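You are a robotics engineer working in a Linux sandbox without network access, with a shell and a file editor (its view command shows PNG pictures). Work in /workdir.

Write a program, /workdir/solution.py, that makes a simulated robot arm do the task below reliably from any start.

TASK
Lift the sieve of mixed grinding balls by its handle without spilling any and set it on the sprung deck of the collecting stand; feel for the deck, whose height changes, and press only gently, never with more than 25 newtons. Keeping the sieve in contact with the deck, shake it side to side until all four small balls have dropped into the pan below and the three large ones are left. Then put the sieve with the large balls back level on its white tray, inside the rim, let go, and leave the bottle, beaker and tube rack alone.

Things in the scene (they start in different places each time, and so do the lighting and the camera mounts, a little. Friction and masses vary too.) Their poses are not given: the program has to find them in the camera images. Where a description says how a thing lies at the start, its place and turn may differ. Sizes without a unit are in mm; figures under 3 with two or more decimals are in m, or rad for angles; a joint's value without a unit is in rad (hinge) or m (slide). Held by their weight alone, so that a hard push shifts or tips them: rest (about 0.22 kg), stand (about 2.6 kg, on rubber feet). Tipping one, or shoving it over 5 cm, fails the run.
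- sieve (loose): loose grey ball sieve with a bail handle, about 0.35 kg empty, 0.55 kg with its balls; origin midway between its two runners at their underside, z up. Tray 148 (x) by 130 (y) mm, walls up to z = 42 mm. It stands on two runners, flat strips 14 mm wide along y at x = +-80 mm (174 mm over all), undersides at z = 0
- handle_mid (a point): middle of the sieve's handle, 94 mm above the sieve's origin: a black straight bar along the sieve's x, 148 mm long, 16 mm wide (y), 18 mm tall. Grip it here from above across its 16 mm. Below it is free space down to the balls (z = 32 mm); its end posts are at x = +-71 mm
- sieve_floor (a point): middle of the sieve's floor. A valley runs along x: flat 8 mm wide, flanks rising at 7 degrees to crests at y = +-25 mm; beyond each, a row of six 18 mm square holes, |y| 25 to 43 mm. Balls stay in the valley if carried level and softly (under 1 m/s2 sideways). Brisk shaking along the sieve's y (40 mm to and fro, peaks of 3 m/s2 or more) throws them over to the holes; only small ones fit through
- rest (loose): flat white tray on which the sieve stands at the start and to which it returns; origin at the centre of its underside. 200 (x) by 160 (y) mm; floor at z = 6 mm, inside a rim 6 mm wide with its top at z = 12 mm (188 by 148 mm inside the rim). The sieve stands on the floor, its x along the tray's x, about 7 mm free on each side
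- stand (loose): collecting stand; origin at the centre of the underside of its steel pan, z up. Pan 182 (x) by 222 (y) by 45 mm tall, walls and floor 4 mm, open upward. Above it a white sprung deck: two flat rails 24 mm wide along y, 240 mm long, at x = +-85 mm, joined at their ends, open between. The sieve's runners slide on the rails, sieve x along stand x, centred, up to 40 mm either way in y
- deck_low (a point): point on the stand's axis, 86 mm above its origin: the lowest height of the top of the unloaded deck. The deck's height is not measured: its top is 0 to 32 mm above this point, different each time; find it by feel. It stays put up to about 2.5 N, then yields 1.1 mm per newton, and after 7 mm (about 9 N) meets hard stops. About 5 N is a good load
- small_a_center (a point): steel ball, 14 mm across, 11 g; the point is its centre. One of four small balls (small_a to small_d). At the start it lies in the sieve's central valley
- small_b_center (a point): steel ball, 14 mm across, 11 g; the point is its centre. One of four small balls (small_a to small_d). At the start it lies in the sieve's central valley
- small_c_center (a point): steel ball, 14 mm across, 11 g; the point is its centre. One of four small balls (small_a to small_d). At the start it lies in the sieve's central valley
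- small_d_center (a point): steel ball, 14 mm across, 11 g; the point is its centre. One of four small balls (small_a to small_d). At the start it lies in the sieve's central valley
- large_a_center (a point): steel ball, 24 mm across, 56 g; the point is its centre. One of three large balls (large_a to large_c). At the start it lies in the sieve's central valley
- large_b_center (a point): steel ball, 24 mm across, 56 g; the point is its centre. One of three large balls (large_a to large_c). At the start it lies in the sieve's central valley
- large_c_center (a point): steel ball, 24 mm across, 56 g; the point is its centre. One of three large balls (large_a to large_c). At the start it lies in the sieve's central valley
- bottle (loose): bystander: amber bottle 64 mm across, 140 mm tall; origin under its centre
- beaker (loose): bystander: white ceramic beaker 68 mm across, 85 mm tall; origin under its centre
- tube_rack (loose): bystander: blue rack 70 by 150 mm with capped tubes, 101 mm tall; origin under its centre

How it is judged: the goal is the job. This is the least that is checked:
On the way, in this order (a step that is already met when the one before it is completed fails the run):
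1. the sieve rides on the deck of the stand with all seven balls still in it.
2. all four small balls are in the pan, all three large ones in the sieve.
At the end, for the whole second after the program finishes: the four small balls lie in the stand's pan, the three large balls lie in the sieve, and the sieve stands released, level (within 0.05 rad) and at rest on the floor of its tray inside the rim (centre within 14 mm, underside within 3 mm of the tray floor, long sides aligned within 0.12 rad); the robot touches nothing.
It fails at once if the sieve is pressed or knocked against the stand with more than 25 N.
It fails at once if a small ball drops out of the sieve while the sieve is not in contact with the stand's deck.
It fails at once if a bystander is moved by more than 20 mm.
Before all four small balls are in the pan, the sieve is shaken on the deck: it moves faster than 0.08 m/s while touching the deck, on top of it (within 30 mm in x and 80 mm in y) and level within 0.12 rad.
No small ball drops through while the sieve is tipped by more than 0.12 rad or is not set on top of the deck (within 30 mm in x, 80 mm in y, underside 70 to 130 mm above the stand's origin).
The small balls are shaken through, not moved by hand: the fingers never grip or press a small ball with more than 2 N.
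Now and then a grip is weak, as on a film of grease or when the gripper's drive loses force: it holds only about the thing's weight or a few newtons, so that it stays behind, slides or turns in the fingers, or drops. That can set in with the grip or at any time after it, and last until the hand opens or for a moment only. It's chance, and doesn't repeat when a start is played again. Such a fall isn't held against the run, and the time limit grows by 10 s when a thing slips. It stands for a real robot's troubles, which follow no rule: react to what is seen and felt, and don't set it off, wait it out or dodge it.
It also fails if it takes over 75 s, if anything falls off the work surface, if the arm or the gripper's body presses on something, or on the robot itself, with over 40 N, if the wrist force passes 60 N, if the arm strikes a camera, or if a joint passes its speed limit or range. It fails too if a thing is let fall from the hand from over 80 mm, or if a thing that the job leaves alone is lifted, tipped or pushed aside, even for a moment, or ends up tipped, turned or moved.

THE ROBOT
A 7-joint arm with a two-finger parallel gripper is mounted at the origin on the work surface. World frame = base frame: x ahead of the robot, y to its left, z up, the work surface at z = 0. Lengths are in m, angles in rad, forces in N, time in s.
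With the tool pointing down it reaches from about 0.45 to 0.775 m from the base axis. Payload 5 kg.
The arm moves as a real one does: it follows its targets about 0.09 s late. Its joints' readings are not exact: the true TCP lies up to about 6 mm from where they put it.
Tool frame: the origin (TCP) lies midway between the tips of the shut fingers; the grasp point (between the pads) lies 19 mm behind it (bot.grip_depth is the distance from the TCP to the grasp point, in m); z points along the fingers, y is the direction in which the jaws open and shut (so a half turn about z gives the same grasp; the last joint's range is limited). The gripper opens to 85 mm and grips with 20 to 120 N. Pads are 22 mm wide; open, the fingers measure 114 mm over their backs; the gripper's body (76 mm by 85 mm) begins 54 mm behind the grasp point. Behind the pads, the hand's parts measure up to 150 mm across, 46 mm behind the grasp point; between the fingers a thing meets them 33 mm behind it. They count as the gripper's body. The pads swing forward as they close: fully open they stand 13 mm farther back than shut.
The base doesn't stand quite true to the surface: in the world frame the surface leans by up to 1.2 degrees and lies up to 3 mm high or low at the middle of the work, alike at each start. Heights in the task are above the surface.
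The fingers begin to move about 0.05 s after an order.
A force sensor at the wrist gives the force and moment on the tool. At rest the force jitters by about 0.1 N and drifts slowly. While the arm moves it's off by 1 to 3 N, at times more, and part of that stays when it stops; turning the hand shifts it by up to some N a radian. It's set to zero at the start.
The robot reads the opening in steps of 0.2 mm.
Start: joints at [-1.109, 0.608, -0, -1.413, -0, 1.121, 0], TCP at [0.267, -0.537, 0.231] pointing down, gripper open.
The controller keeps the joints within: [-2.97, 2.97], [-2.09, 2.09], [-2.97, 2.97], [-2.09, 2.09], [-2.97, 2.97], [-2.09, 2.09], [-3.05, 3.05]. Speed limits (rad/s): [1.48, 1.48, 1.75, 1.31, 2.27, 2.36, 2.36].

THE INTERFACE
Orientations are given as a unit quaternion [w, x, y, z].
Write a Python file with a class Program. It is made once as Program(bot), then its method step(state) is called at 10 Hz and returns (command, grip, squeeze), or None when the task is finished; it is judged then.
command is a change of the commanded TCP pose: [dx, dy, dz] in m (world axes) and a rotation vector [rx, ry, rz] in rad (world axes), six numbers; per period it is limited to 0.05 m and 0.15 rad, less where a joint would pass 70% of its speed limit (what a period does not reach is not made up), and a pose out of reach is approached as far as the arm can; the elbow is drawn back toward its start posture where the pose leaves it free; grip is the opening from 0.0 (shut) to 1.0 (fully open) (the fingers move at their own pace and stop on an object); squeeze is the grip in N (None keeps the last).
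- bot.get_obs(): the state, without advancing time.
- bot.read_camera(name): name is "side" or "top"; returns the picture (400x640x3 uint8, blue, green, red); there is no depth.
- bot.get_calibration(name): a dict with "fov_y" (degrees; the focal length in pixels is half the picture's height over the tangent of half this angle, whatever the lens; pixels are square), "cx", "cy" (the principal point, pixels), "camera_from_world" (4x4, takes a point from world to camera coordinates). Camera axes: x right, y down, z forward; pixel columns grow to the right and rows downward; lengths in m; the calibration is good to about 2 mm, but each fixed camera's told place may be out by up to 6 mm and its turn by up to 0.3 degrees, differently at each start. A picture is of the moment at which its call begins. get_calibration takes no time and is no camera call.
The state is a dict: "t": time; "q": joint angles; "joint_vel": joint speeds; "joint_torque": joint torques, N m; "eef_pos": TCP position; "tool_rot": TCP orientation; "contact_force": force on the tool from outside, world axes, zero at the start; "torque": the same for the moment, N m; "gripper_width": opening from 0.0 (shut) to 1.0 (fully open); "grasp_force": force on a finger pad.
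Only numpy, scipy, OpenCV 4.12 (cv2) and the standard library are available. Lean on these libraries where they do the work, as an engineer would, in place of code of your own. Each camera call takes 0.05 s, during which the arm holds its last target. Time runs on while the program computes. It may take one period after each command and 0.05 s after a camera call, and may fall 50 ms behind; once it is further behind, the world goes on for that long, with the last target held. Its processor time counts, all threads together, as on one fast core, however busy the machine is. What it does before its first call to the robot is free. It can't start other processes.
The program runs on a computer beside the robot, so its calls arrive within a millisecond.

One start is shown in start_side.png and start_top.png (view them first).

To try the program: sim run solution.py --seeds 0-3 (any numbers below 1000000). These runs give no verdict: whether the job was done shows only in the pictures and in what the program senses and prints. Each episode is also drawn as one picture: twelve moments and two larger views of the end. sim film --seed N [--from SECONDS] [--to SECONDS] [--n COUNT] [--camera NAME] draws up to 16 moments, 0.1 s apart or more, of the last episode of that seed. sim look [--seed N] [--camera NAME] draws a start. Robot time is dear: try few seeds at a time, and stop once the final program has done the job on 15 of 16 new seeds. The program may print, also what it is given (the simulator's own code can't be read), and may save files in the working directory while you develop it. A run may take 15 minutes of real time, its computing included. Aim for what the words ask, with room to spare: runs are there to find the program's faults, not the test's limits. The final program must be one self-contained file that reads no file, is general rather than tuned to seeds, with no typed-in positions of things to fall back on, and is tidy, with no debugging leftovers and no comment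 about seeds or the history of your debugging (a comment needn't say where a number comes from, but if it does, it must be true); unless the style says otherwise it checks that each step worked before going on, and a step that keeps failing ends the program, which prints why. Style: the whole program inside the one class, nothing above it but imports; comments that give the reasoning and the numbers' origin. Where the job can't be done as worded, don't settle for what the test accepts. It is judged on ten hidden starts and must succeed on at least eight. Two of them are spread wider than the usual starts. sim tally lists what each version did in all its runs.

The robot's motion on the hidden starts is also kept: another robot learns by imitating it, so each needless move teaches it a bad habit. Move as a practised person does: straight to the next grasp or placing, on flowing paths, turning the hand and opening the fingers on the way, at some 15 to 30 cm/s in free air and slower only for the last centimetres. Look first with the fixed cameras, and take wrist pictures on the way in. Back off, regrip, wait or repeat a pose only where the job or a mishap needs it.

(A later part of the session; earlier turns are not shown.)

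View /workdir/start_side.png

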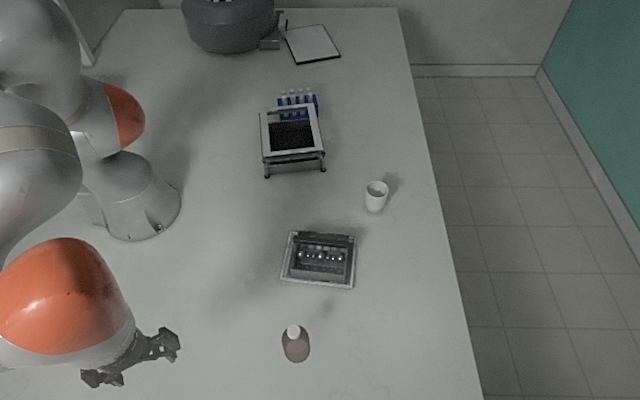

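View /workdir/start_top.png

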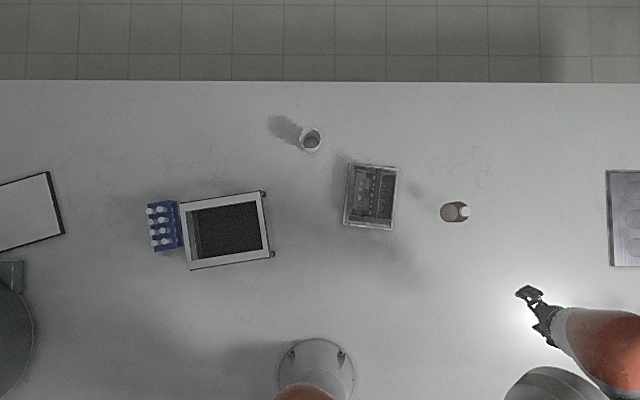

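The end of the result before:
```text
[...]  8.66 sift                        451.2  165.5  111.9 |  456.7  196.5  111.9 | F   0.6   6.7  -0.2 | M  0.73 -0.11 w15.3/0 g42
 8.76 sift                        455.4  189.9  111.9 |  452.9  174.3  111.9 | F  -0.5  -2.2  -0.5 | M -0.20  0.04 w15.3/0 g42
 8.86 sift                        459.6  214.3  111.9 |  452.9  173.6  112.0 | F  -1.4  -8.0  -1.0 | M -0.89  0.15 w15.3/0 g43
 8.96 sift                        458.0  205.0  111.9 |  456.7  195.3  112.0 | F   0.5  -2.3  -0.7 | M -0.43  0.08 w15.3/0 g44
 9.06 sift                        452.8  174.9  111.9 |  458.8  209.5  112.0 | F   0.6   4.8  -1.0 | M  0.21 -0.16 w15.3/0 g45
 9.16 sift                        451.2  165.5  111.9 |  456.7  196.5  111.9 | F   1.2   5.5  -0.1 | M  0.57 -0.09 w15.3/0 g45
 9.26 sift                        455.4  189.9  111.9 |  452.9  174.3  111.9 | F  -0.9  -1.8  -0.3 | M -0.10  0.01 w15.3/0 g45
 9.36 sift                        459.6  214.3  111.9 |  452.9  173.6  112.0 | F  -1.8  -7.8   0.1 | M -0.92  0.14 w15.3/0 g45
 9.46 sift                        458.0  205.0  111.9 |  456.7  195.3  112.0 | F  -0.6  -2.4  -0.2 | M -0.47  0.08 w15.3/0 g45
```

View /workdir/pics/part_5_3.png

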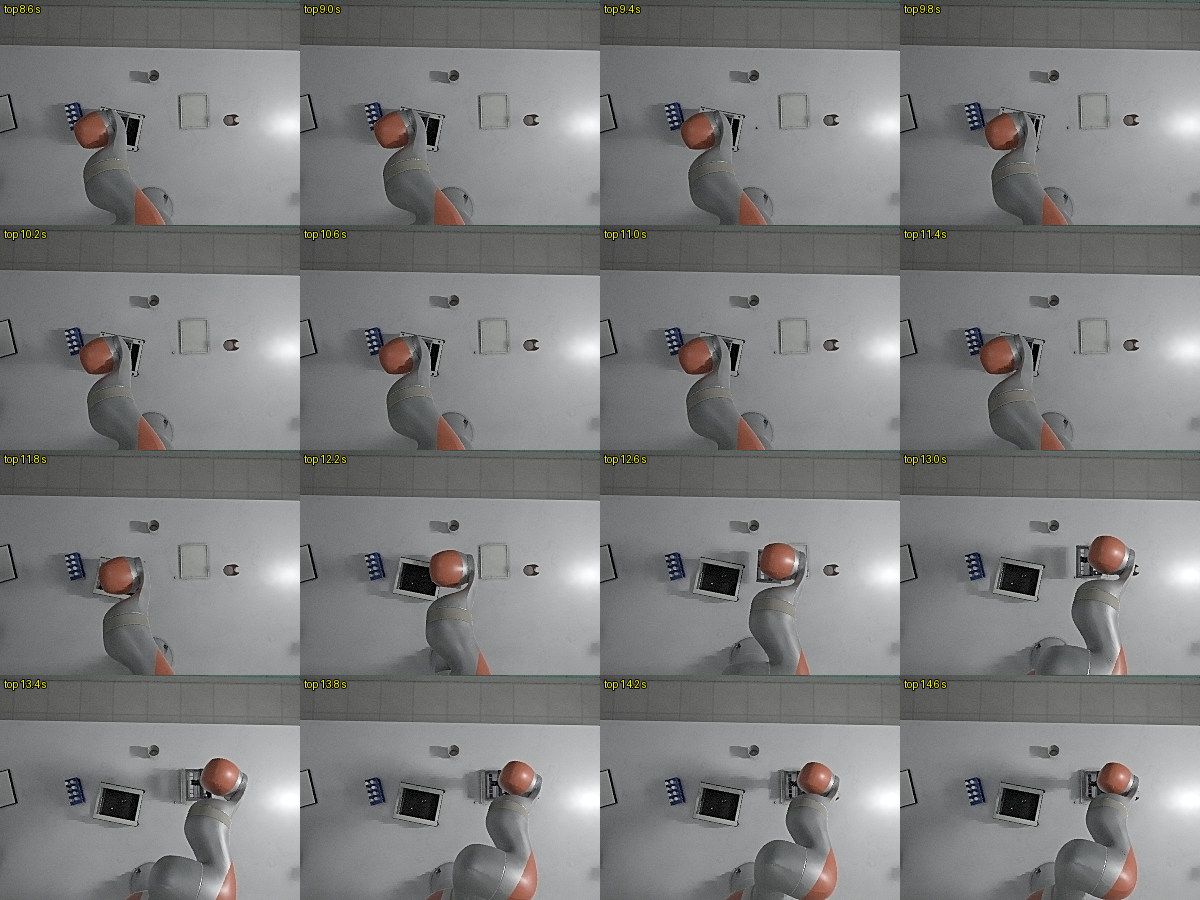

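```bash
cd /workdir; cat > zf.py <<'E'
import sys,subprocess,cv2,numpy as np
seed,t0,n,cam,cx,cy=sys.argv[1],float(sys.argv[2]),int(sys.argv[3]),sys.argv[4],float(sys.argv[5]),float(sys.argv[6]);dt=float(sys.argv[7]) if len(sys.argv)>7 else .1
T=[]
for k in range(n):
    a=t0+4*dt*k;o=subprocess.run(f'sim film --seed {seed} --from {a:.2f} --to {a+3*dt+.001:.3f} --n 4 --camera {cam}',shell=True,capture_output=True,text=True).stdout
    im=cv2.imread(o.split()[-1]);H,W=im.shape[0]//2,im.shape[1]//2
    r=[]
    for i in range(4):
        c=im[i//2*H:(i//2+1)*H,i%2*W:(i%2+1)*W];c=cv2.getRectSubPix(c,(140,140),(cx*W,cy*H));c=cv2.convertScaleAbs(cv2.resize(c,(480,480),interpolation=cv2.INTER_CUBIC),alpha=1.5);cv2.putText(c,'%.2f'%(a+i*dt),(5,25),0,.8,(0,0,255),2);r.append(c)
    T.append(np.hstack(r))
cv2.imwrite('z1.png',np.vstack(T))
E
python3 zf.py 3 8.2 3 side .44 .42
```

View /workdir/z1.png

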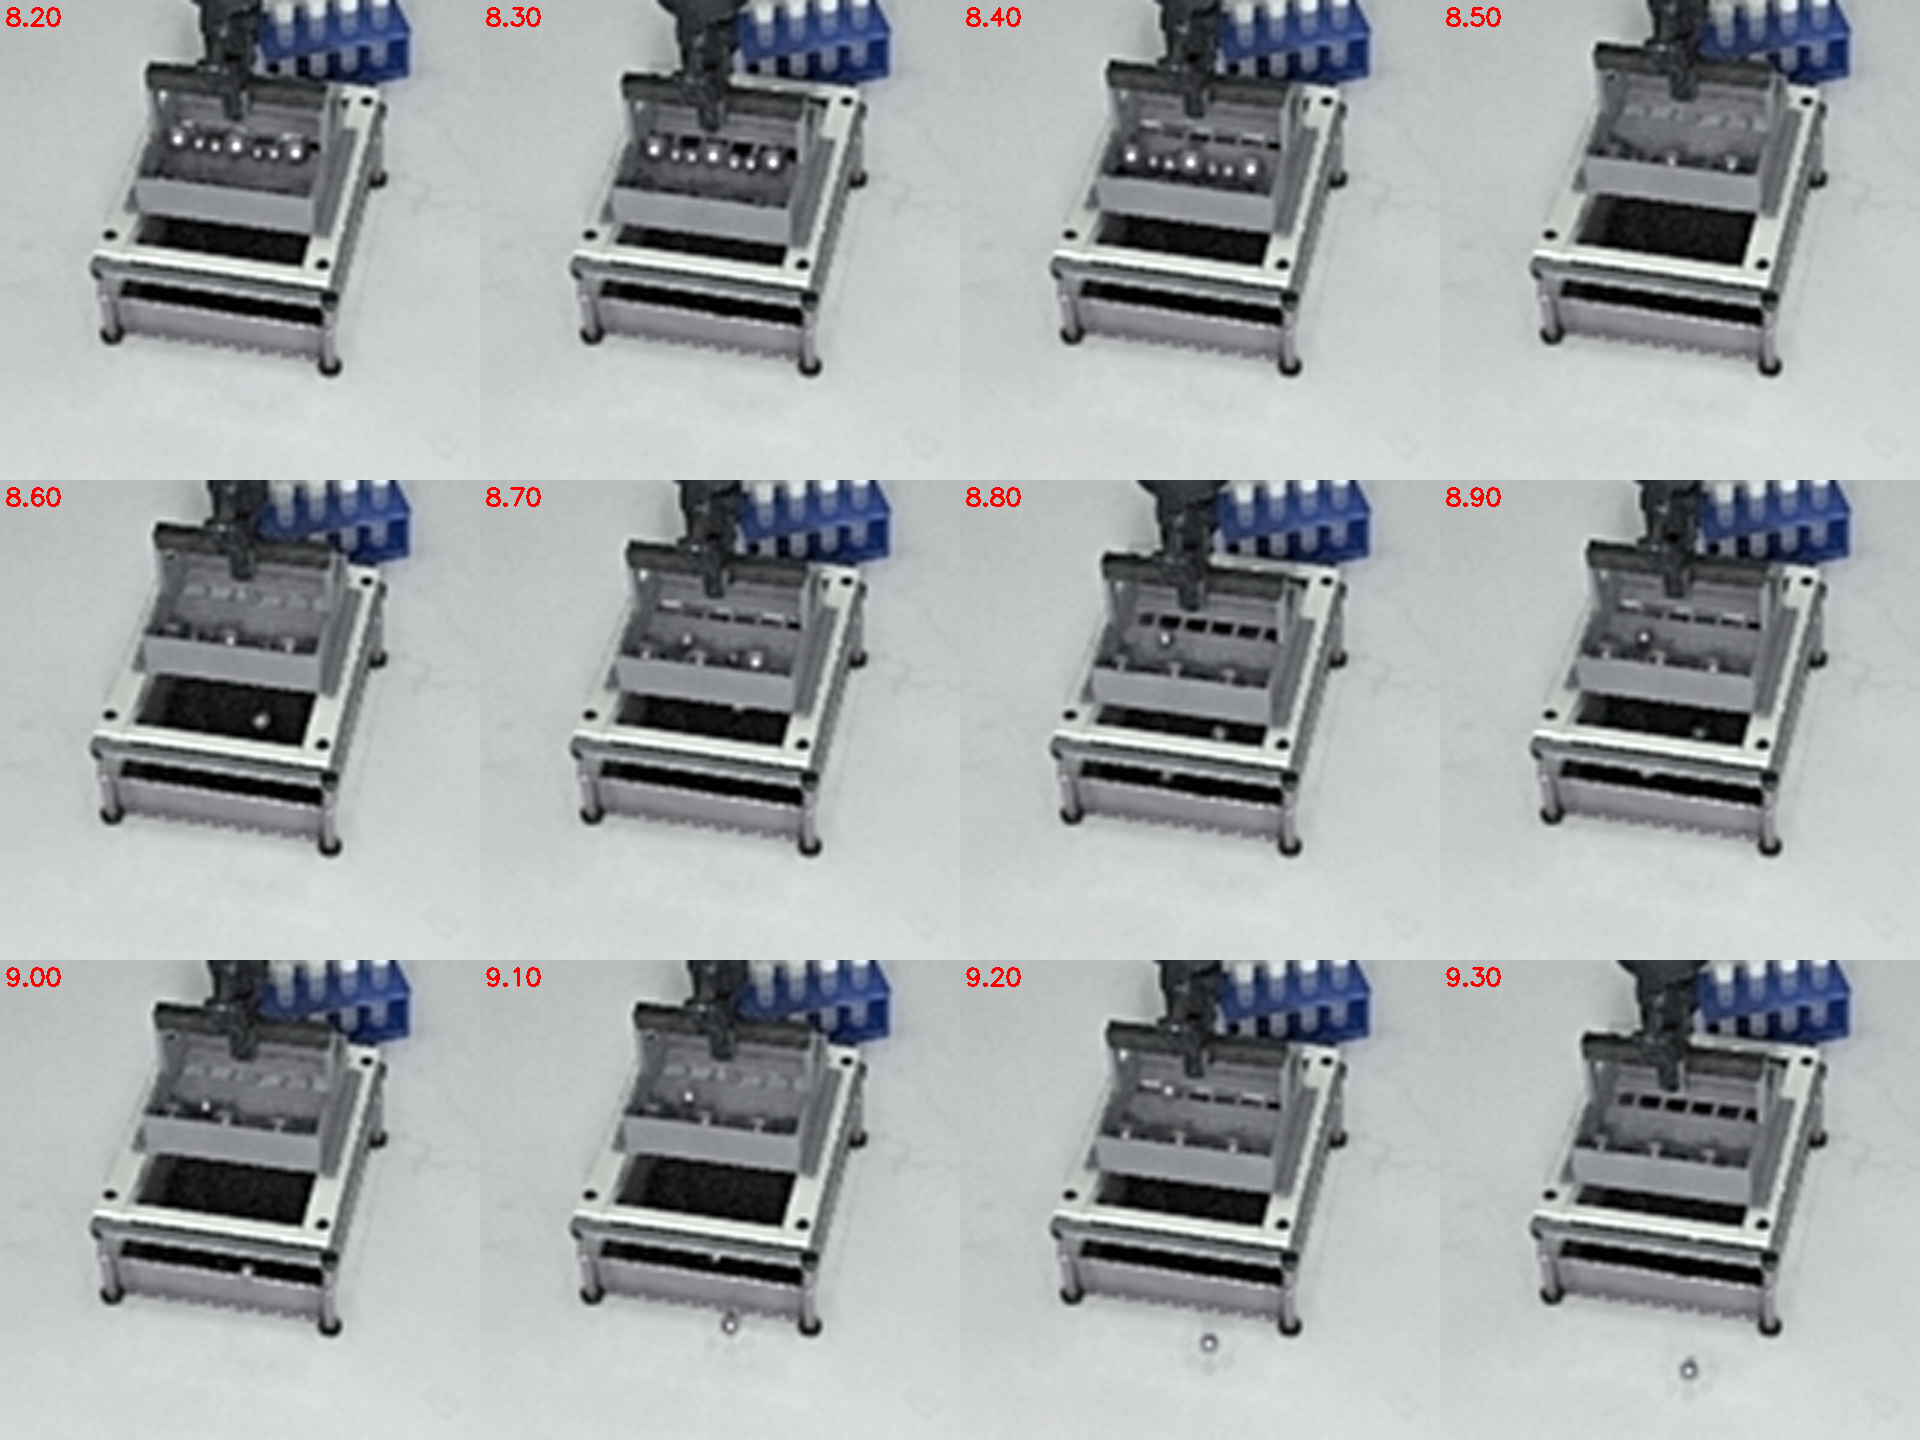

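```bash
which gcc cc clang g++ tcc rustc go; cd /workdir; python3 - <<'E'
import pickle,numpy as np
from scipy.optimize import least_squares
from scipy import signal
L=pickle.load(open('runs/r3.p','rb'))['log'];L=[l for l in L if l[0]=='sift']
c=np.array([l[2][1] for l in L]);m=np.array([l[3][1] for l in L]);c-=m[0];m-=m[0]
def sim(p):
    t=np.arange(0,len(c)*.1,.001);u=np.interp(t-p[0],np.arange(len(c)+1)*.1,np.r_[0,c])
    return signal.lsim(([1],[1/p[1]**2,2*p[2]/p[1],1]),u,t)[1][::100][:len(c)]
r=least_squares(lambda p:(sim(p)-m)*1e3,[.02,25,.9]);print(r.x,np.abs(r.fun).max())
E
```

```text
[2.03206459e-02 3.30507949e+01 9.49761980e-01] 0.1311753041456556
which: no gcc in (/usr/local/sbin:/usr/local/bin:/usr/sbin:/usr/bin:/sbin:/bin)
which: no cc in (/usr/local/sbin:/usr/local/bin:/usr/sbin:/usr/bin:/sbin:/bin)
which: no clang in (/usr/local/sbin:/usr/local/bin:/usr/sbin:/usr/bin:/sbin:/bin)
which: no g++ in (/usr/local/sbin:/usr/local/bin:/usr/sbin:/usr/bin:/sbin:/bin)
which: no tcc in (/usr/local/sbin:/usr/local/bin:/usr/sbin:/usr/bin:/sbin:/bin)
which: no rustc in (/usr/local/sbin:/usr/local/bin:/usr/sbin:/usr/bin:/sbin:/bin)
which: no go in (/usr/local/sbin:/usr/local/bin:/usr/sbin:/usr/bin:/sbin:/bin)
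```

```bash
cd /workdir; cat > balls.py <<'E'
import numpy as np,sys
from scipy import signal
def cross(a,b): return np.stack([a[1]*b[2]-a[2]*b[1],a[2]*b[0]-a[0]*b[2],a[0]*b[1]-a[1]*b[0]])
def run(c,N=200,seed=0,tail=.5):
    rng=np.random.default_rng(seed);dt=4e-4;t=np.arange(0,len(c)*.1+tail,dt)
    Y=signal.lsim(([1],[1/33**2,1.9/33,1]),np.interp(t-.02,np.arange(len(c)+1)*.1,np.r_[0,c]),t)[1];V=np.gradient(Y,dt);A=np.gradient(V,dt)
    f=np.float32;r=np.array([12,7,7,12,7,7,12],f)[:,None]/1e3+np.zeros((7,N),f);m=r**3
    U=lambda a,b:rng.uniform(a,b,N).astype(f)
    p=np.stack([np.array([-54,-33,-18,1,21,35,54],f)[:,None]/1e3+rng.uniform(-.0005,.0005,(7,N))+U(-.001,.001),rng.uniform(-.004,.004,(7,N)),r+.008]).astype(f)
    v=np.zeros_like(p);w=np.zeros_like(p);zeta=U(.2,.55);mu=U(.25,.7);rr=U(.003,.035);led=U(.1,.4);H=U(.083,.116);gx=U(-.15,.15);gy=U(-.15,.15);K=f(700.**2);C=2*zeta*700
    out=np.full((7,N),np.nan);tout=np.full((7,N),np.nan);I,J=np.triu_indices(7,1);M1=np.zeros((7,21),f);M2=M1.copy();M1[I,range(21)]=1;M2[J,range(21)]=1;me=m[I]*m[J]/(m[I]+m[J])
    def seg(y,z,a,b):
        dy,dz=b[0]-a[0],b[1]-a[1];u=np.clip(((y-a[0])*dy+(z-a[1])*dz)/(dy*dy+dz*dz),0,1);return y-a[0]-u*dy,z-a[1]-u*dz
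    def near(a,b):
        k=a[0]**2+a[1]**2<b[0]**2+b[1]**2;return np.where(k,a[0],b[0]),np.where(k,a[1],b[1])
    Z=np.zeros((7,N),f)
    for k in range(len(t)):
        x,y,z=p;s=np.sign(y);ay=abs(y)
        a=near(near(seg(ay,z,(0,.008),(.004,.008)),seg(ay,z,(.004,.008),(.025,.0106))),seg(ay,z,(.025,.0106),(.025,.006)))
        b=near(seg(ay,z,(.043,.006),(.043,.0106)),seg(ay,z,(.043,.0106),(.062,.0106+.019*led)))
        xw=x-np.round(x/.022)*.022
        D=np.stack([np.stack([Z,Z,Z,x-np.sign(x+1e-9).astype(f)*.068,xw-np.clip(xw,-.002,.002)]),
            np.stack([a[0]*s,b[0]*s,(ay-.062)*s,Z,(ay-np.clip(ay,.025,.043))*s]),np.stack([a[1],b[1],z-np.clip(z,.004,.1),z-np.clip(z,.004,.1),z-np.clip(z,.006,.0106)])])
        d=np.sqrt((D*D).sum(0))+1e-9;n=D/d;pen=r-d;vn=(v[:,None]*n).sum(0);fn=np.where(pen>0,np.maximum(K*pen-C*vn,0),0)
        vt=v[:,None]-vn*n-r*cross(w[:,None]+0*n,n);sp=np.sqrt((vt*vt).sum(0))+1e-9;ft=-vt*np.minimum(mu*fn/sp,.12/dt*(fn>0))
        acc=(fn*n+ft).sum(1);al=-2.5/r*cross(n,ft).sum(1);al-=w/np.sqrt((w*w).sum(0)+.25)*2.5*rr*fn.sum(0)/r
        D=p[:,I]-p[:,J];d=np.sqrt((D*D).sum(0));n=D/d;pen=r[I]+r[J]-d;fn=np.where(pen>0,np.maximum(K*pen-C*((v[:,I]-v[:,J])*n).sum(0),0),0)*me
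        acc+=(M1-M2)@(fn*n)/m;acc[0]+=gx;acc[1]+=gy-f(A[k]);acc[2]-=9.81
        live=np.isnan(out);v+=acc*dt*live;w+=al*dt*live;p+=v*dt*live
        g=live&(p[2]+H<.050);out[g]=p[1][g]+Y[k];tout[g]=t[k];p[2][g]=-1-np.nonzero(g)[0]
    sm=[1,2,4,5];return out[sm],tout[sm],abs(V).max(),abs(A).max(),np.ptp(Y),(abs(p[1][[0,3,6]])<.02).any(0).mean()
def wave(P,A,n,ramp,down=3):
    i=np.arange(1,n+1);return A*np.minimum(1,np.minimum(i/ramp,(n-i)/down))*np.sin(2*np.pi*i/P)
def job(a):
    c=eval(a);o,t,V,A,pp,lv=run(c);q=lambda x,k:np.round(np.nanpercentile(x,k)*1e3).astype(int)
    return f'{a:34s} v{V:.2f} a{A:.1f} pp{pp*1e3:.0f} y {q(o,[0,1,10,50,90,99,100])} >85 {np.mean((abs(o)>.085).any(0)):.3f} >95 {np.mean((abs(o)>.095).any(0)):.3f} left {np.isnan(o).any(0).mean():.2f} large {lv:.2f} t {q(np.nanmax(t,0),[50,95])}'
if __name__=='__main__':
    from multiprocessing import Pool
    import warnings;warnings.simplefilter('ignore')
    for r in Pool(4).imap(job,sys.argv[1:]):print(r,flush=True)
E
export OMP_NUM_THREADS=1; time python3 balls.py "wave(5,.026,25,3)" "wave(5,.022,25,3)" "wave(5,.026,30,20)" "wave(5,.019,30,3)" "wave(6,.02,30,3)" "wave(6,.016,30,3)" "wave(6,.02,30,18)" "wave(7,.016,28,3)" "wave(7,.018,35,14)" "wave(8,.016,32,4)" "wave(4,.028,28,4)" "wave(4,.032,28,16)"
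```

```text
wave(5,.026,25,3)                  v0.28 a4.7 pp41 y [-75 -71 -56 -13  14  60  77] >85 0.000 >95 0.000 left 0.01 large 0.07 t [1025 1839]
wave(5,.022,25,3)                  v0.23 a3.9 pp35 y [-69 -66 -45 -18  18  53  65] >85 0.000 >95 0.000 left 0.01 large 0.04 t [1054 2008]
wave(5,.026,30,20)                 v0.28 a4.7 pp41 y [-75 -66 -44 -14  42  66  80] >85 0.000 >95 0.000 left 0.25 large 0.32 t [2496 3232]
wave(5,.019,30,3)                  v0.20 a3.4 pp30 y [-68 -62 -42 -21  36  61  70] >85 0.000 >95 0.000 left 0.17 large 0.27 t [1755 2770]
wave(6,.02,30,3)                   v0.17 a2.5 pp34 y [-65 -59 -36 -17  15  54  65] >85 0.000 >95 0.000 left 0.01 large 0.04 t [1129 2298]
wave(6,.016,30,3)                  v0.14 a2.0 pp27 y [-63 -46 -28  12  31  55  60] >85 0.000 >95 0.000 left 0.10 large 0.15 t [1397 2713]
wave(6,.02,30,18)                  v0.17 a2.5 pp34 y [-71 -56 -28  17  34  59  65] >85 0.000 >95 0.000 left 0.08 large 0.07 t [2033 2817]
wave(7,.016,28,3)                  v0.13 a1.6 pp28 y [-61 -50 -28  12  32  51  59] >85 0.000 >95 0.000 left 0.06 large 0.09 t [1475 2639]
wave(7,.018,35,14)                 v0.15 a1.8 pp32 y [-64 -48 -28   8  31  51  62] >85 0.000 >95 0.000 left 0.06 large 0.06 t [2162 3072]
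wave(8,.016,32,4)                  v0.11 a1.5 pp29 y [-47 -44 -31  14  34  44  50] >85 0.000 >95 0.000 left 0.09 large 0.10 t [1823 2603]
wave(4,.028,28,4)                  v0.28 a7.0 pp40 y [-81 -73 -49 -18  43  72  78] >85 0.000 >95 0.000 left 0.14 large 0.37 t [1644 2806]
wave(4,.032,28,16)                 v0.32 a8.0 pp45 y [-80 -70 -53   3  52  78  88] >85 0.010 >95 0.000 left 0.48 large 0.81 t [2356 2953]

real	0m52.286s
user	3m3.360s
sys	0m0.529s
```

```bash
cd /workdir; python3 zf.py 3 8.55 2 side .44 .42; cp z1.png z2.png;  python3 zf.py 3 8.6 2 top .44 .58; python3 -c "
import cv2,numpy as np
cv2.imwrite('z1.png',np.vstack([cv2.imread('z2.png'),cv2.imread('z1.png')]))"
```

View /workdir/z1.png

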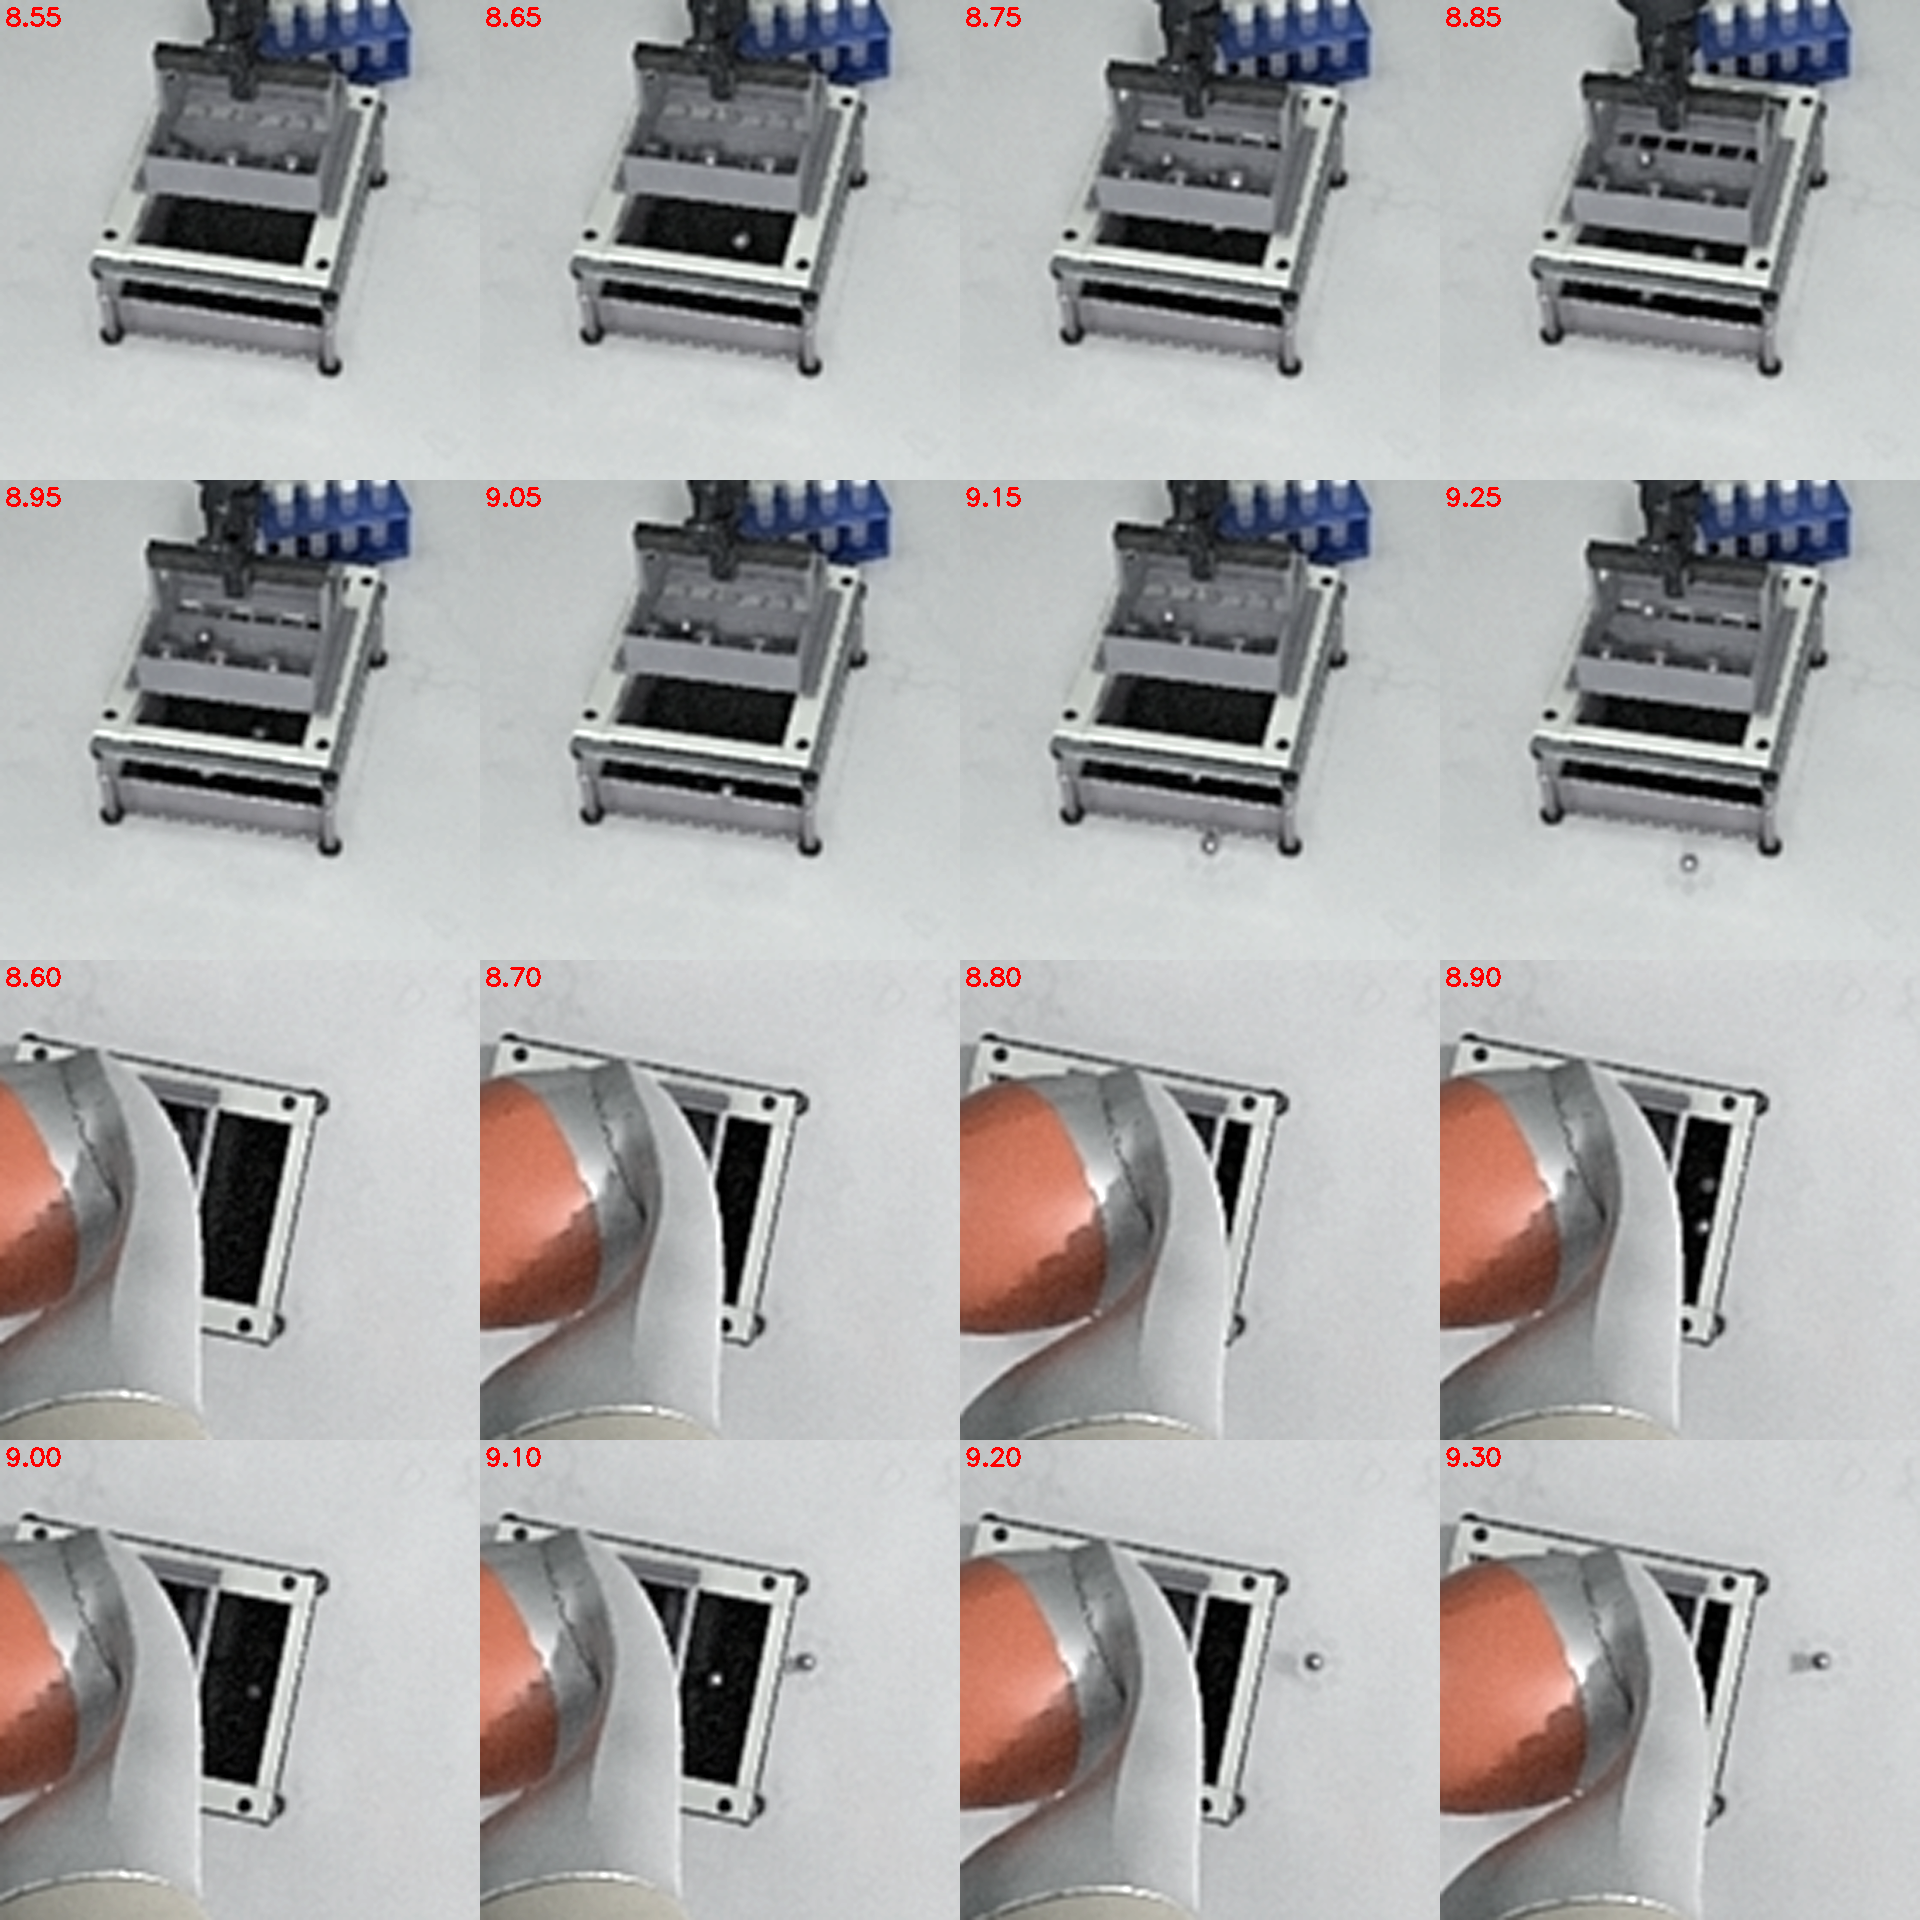

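```bash
cd /workdir; python3 - <<'E'
s=open('balls.py').read()
s=s.replace("zeta=U(.2,.55)","zeta=U(.08,.4)").replace("    Z=np.zeros((7,N),f)\n","    Z=np.zeros((7,N),f);S=np.full((9,7,N),np.nan)\n")
s=s.replace("g=live&(p[2]+H<.050);","g=live&(p[2]<-.01);S[:,g]=np.concatenate([p,v,w])[:,g];S[1][g]+=Y[k];S[4][g]+=V[k];")
s=s.replace("    sm=[1,2,4,5];","""    x,y,z,vx,vy,vz,wx,wy,wz=S;z=z+H-.011;e=U(.72,.85);far=np.zeros_like(x);sg=far.copy()
    for b in range(3):
        disc=vz**2-2*9.81*(.040-z);T=(vz+np.sqrt(np.maximum(disc,0)))/9.81;reach=np.where(disc>0,np.maximum(abs(y+vy*T),abs(x+vx*T)+.02),0)
        sg=np.where(reach>far,np.sign(y+vy*T),sg);far=np.maximum(far,reach)
        T=(vz+np.sqrt(vz**2+2*9.81*z))/9.81;x=x+vx*T;y=y+vy*T;vz=-e*(vz-9.81*T);z=0*z
        vy=(5*vy-2*.007*wx)/7;wx=-vy/.007;vx=(5*vx+2*.007*wy)/7;wy=vx/.007
    out=far*sg
    sm=[1,2,4,5];""").replace(">85 {np.mean((abs(o)>.085).any(0)):.3f} >95 {np.mean((abs(o)>.095).any(0)):.3f}",">90 {np.mean((abs(o)>.09).any(0)):.3f} >105 {np.mean((abs(o)>.105).any(0)):.3f}").replace("N=200","N=400")
open('balls.py','w').write(s)
E
export OMP_NUM_THREADS=1; time python3 balls.py "wave(5,.026,25,3)" "wave(5,.021,30,3)"  "wave(6,.02,36,3)" "wave(6,.016,36,3)" "wave(7,.016,35,3)" "wave(7,.02,35,3)" "wave(7,.014,35,3)" "wave(8,.016,40,4)" "wave(8,.02,40,4)" "wave(8,.024,40,4)" "wave(9,.02,36,4)" "wave(9,.025,36,4)" "wave(10,.025,40,4)" "wave(10,.03,40,5)" "wave(8,.02,40,12)" "wave(7,.018,42,14)"
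```

```text
wave(5,.026,25,3)                  v0.28 a4.7 pp41 y [-227 -189 -115  -51   89  144  230] >90 0.743 >105 0.590 left 0.00 large 0.10 t [ 961 1861]
wave(5,.021,30,3)                  v0.22 a3.8 pp33 y [-179 -156 -106  -52   73  137  190] >90 0.672 >105 0.480 left 0.00 large 0.05 t [1066 2352]
wave(6,.02,36,3)                   v0.17 a2.5 pp34 y [-184 -151  -98  -48   83  131  167] >90 0.645 >105 0.398 left 0.00 large 0.02 t [1082 2258]
wave(6,.016,36,3)                  v0.14 a2.0 pp27 y [-151 -128  -91    0   90  136  165] >90 0.560 >105 0.345 left 0.00 large 0.12 t [1395 2716]
wave(7,.016,35,3)                  v0.13 a1.6 pp28 y [-154 -131  -86  -37   84  130  148] >90 0.492 >105 0.273 left 0.00 large 0.05 t [1458 2664]
wave(7,.02,35,3)                   v0.16 a2.1 pp35 y [-172 -130  -91  -47   84  127  164] >90 0.520 >105 0.285 left 0.00 large 0.02 t [1186 2032]
wave(7,.014,35,3)                  v0.12 a1.4 pp25 y [-148 -130  -83   43   83  125  147] >90 0.417 >105 0.237 left 0.00 large 0.07 t [1598 2989]
wave(8,.016,40,4)                  v0.11 a1.5 pp29 y [-140 -115  -82    0   82  117  149] >90 0.378 >105 0.180 left 0.00 large 0.04 t [1760 2753]
wave(8,.02,40,4)                   v0.14 a1.9 pp36 y [-146 -120  -83  -40   80  114  176] >90 0.403 >105 0.225 left 0.00 large 0.02 t [1513 2127]
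wave(8,.024,40,4)                  v0.17 a2.2 pp44 y [-162 -127  -83  -45   84  119  177] >90 0.420 >105 0.212 left 0.00 large 0.04 t [1239 2025]
wave(9,.02,36,4)                   v0.13 a1.9 pp37 y [-140 -114  -81  -28   81  113  141] >90 0.378 >105 0.180 left 0.00 large 0.09 t [1716 2804]
wave(9,.025,36,4)                  v0.17 a2.4 pp46 y [-143 -116  -78  -43   84  114  157] >90 0.383 >105 0.188 left 0.00 large 0.01 t [1368 2001]
wave(10,.025,40,4)                 v0.15 a2.2 pp47 y [-135 -115  -83  -43   83  115  160] >90 0.388 >105 0.185 left 0.00 large 0.05 t [1593 2509]
wave(10,.03,40,5)                  v0.18 a2.7 pp56 y [-147 -117  -78  -41   85  114  135] >90 0.385 >105 0.198 left 0.00 large 0.02 t [1465 2048]
wave(8,.02,40,12)                  v0.14 a1.9 pp36 y [-145 -121  -84  -36   80  112  171] >90 0.405 >105 0.193 left 0.00 large 0.04 t [2118 2955]
wave(7,.018,42,14)                 v0.15 a1.8 pp32 y [-166 -126  -87  -32   86  126  165] >90 0.505 >105 0.268 left 0.00 large 0.03 t [2117 3384]

real	1m53.363s
user	6m40.649s
sys	0m0.681s
```

```bash
cd /workdir; python3 - <<'E'
s=open('balls.py').read()
s=s.replace("zeta=U(.08,.4)","zeta=U(.12,.5)").replace("e=U(.72,.85)","e=rng.uniform(.55,.85,(7,N))")
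s=s.replace("def job(","""def st(A,ns,nd,k,n0=None):
    y=[0];n0=n0 or ns
    for j in range(k+2):
        b=0 if j==k+1 else A*(-1)**(j+1);a=y[-1];n=n0 if j==0 else ns
        y+=list(a+(b-a)*(1-np.cos(np.pi*np.arange(1,n+1)/n))/2)+[b]*(nd if 0<j<k+1 else 0)
    return np.array(y[1:])
def job(""")
open('balls.py','w').write(s)
E
export OMP_NUM_THREADS=1; time python3 balls.py "wave(5,.026,25,3)" "wave(8,.02,32,4)" "wave(9,.025,36,4)" "wave(10,.03,30,5)" "st(.02,3,3,4)" "st(.025,3,3,4)" "st(.02,3,5,3)" "st(.025,4,3,4)" "st(.02,4,3,4)" "st(.03,4,3,4)" "st(.025,4,1,5)" "st(.025,4,5,3)" "st(.03,5,2,4)" "st(.035,5,3,4,4)" "st(.02,2,4,4,3)" "st(.025,5,2,4,4)" "st(.016,3,2,5,4)" "st(.016,3,4,4,4)" "st(.03,4,5,3)" "st(.03,3,5,3,4)"
```

```text
wave(5,.026,25,3)                  v0.28 a4.7 pp41 y [-232 -170  -92  -48   71  117  184] >90 0.497 >105 0.343 left 0.00 large 0.08 t [ 957 1951]
wave(8,.02,32,4)                   v0.14 a1.9 pp36 y [-147 -109  -70  -31   69  109  147] >90 0.185 >105 0.113 left 0.00 large 0.04 t [1519 2163]
wave(9,.025,36,4)                  v0.17 a2.4 pp46 y [-147 -108  -65  -44   72  107  122] >90 0.180 >105 0.092 left 0.00 large 0.02 t [1365 2147]
wave(10,.03,30,5)                  v0.18 a2.7 pp56 y [-135 -106  -65  -44   69  103  129] >90 0.190 >105 0.077 left 0.00 large 0.04 t [1461 2071]
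st(.02,3,3,4)                      v0.19 a2.0 pp40 y [-138 -125  -85    0   83  121  145] >90 0.420 >105 0.233 left 0.00 large 0.23 t [1634 2666]
st(.025,3,3,4)                     v0.23 a2.5 pp50 y [-144 -119  -75  -30   79  125  156] >90 0.370 >105 0.190 left 0.00 large 0.02 t [1279 1941]
st(.02,3,5,3)                      v0.19 a2.0 pp40 y [-159  -89    0    0   88  127  146] >90 0.275 >105 0.150 left 0.00 large 0.70 t [1157 2652]
st(.025,4,3,4)                     v0.18 a1.5 pp50 y [-141 -100    0    0   92  132  154] >90 0.385 >105 0.182 left 0.00 large 0.63 t [1350 2572]
st(.02,4,3,4)                      v0.14 a1.2 pp40 y [-157  -90    0    0   46  106  136] >90 0.092 >105 0.058 left 0.00 large 0.99 t [1436 3162]
st(.03,4,3,4)                      v0.21 a1.8 pp60 y [-155 -116  -72   58  103  146  167] >90 0.635 >105 0.385 left 0.00 large 0.13 t [1453 2122]
st(.025,4,1,5)                     v0.18 a1.5 pp50 y [-144 -105  -67   42   72  104  140] >90 0.195 >105 0.080 left 0.00 large 0.05 t [1578 2313]
st(.025,4,5,3)                     v0.18 a1.5 pp50 y [-140  -98    0    0   95  132  154] >90 0.463 >105 0.212 left 0.00 large 0.66 t [1367 3127]
st(.03,5,2,4)                      v0.18 a1.3 pp60 y [-150 -104    0    0   55  109  150] >90 0.160 >105 0.083 left 0.00 large 0.99 t [1929 3477]
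st(.035,5,3,4,4)                   v0.21 a1.6 pp70 y [-151 -107  -51   61  105  150  171] >90 0.575 >105 0.372 left 0.00 large 0.34 t [1350 3607]
st(.02,2,4,4,3)                    v0.20 a3.2 pp40 y [-147 -133  -91  -47   71  115  153] >90 0.472 >105 0.240 left 0.00 large 0.05 t [1519 2316]
st(.025,5,2,4,4)                   v0.15 a1.2 pp50 y [-172  -88    0    0   51  110  145] >90 0.142 >105 0.068 left 0.00 large 0.99 t [1321 2716]
st(.016,3,2,5,4)                   v0.15 a1.4 pp32 y [-138 -110  -71    0   69  110  144] >90 0.230 >105 0.130 left 0.00 large 0.39 t [2128 3183]
st(.016,3,4,4,4)                   v0.15 a1.4 pp32 y [-140  -73    0    0    0  101  124] >90 0.068 >105 0.035 left 0.00 large 1.00 t [2457 3201]
st(.03,4,5,3)                      v0.21 a1.8 pp60 y [-142  -99  -47   60  105  147  167] >90 0.618 >105 0.357 left 0.00 large 0.20 t [1308 2937]
st(.03,3,5,3,4)                    v0.28 a2.5 pp60 y [-152 -108  -57   46   98  139  172] >90 0.470 >105 0.278 left 0.00 large 0.09 t [1185 2258]

real	2m17.677s
user	8m8.730s
sys	0m0.663s
```

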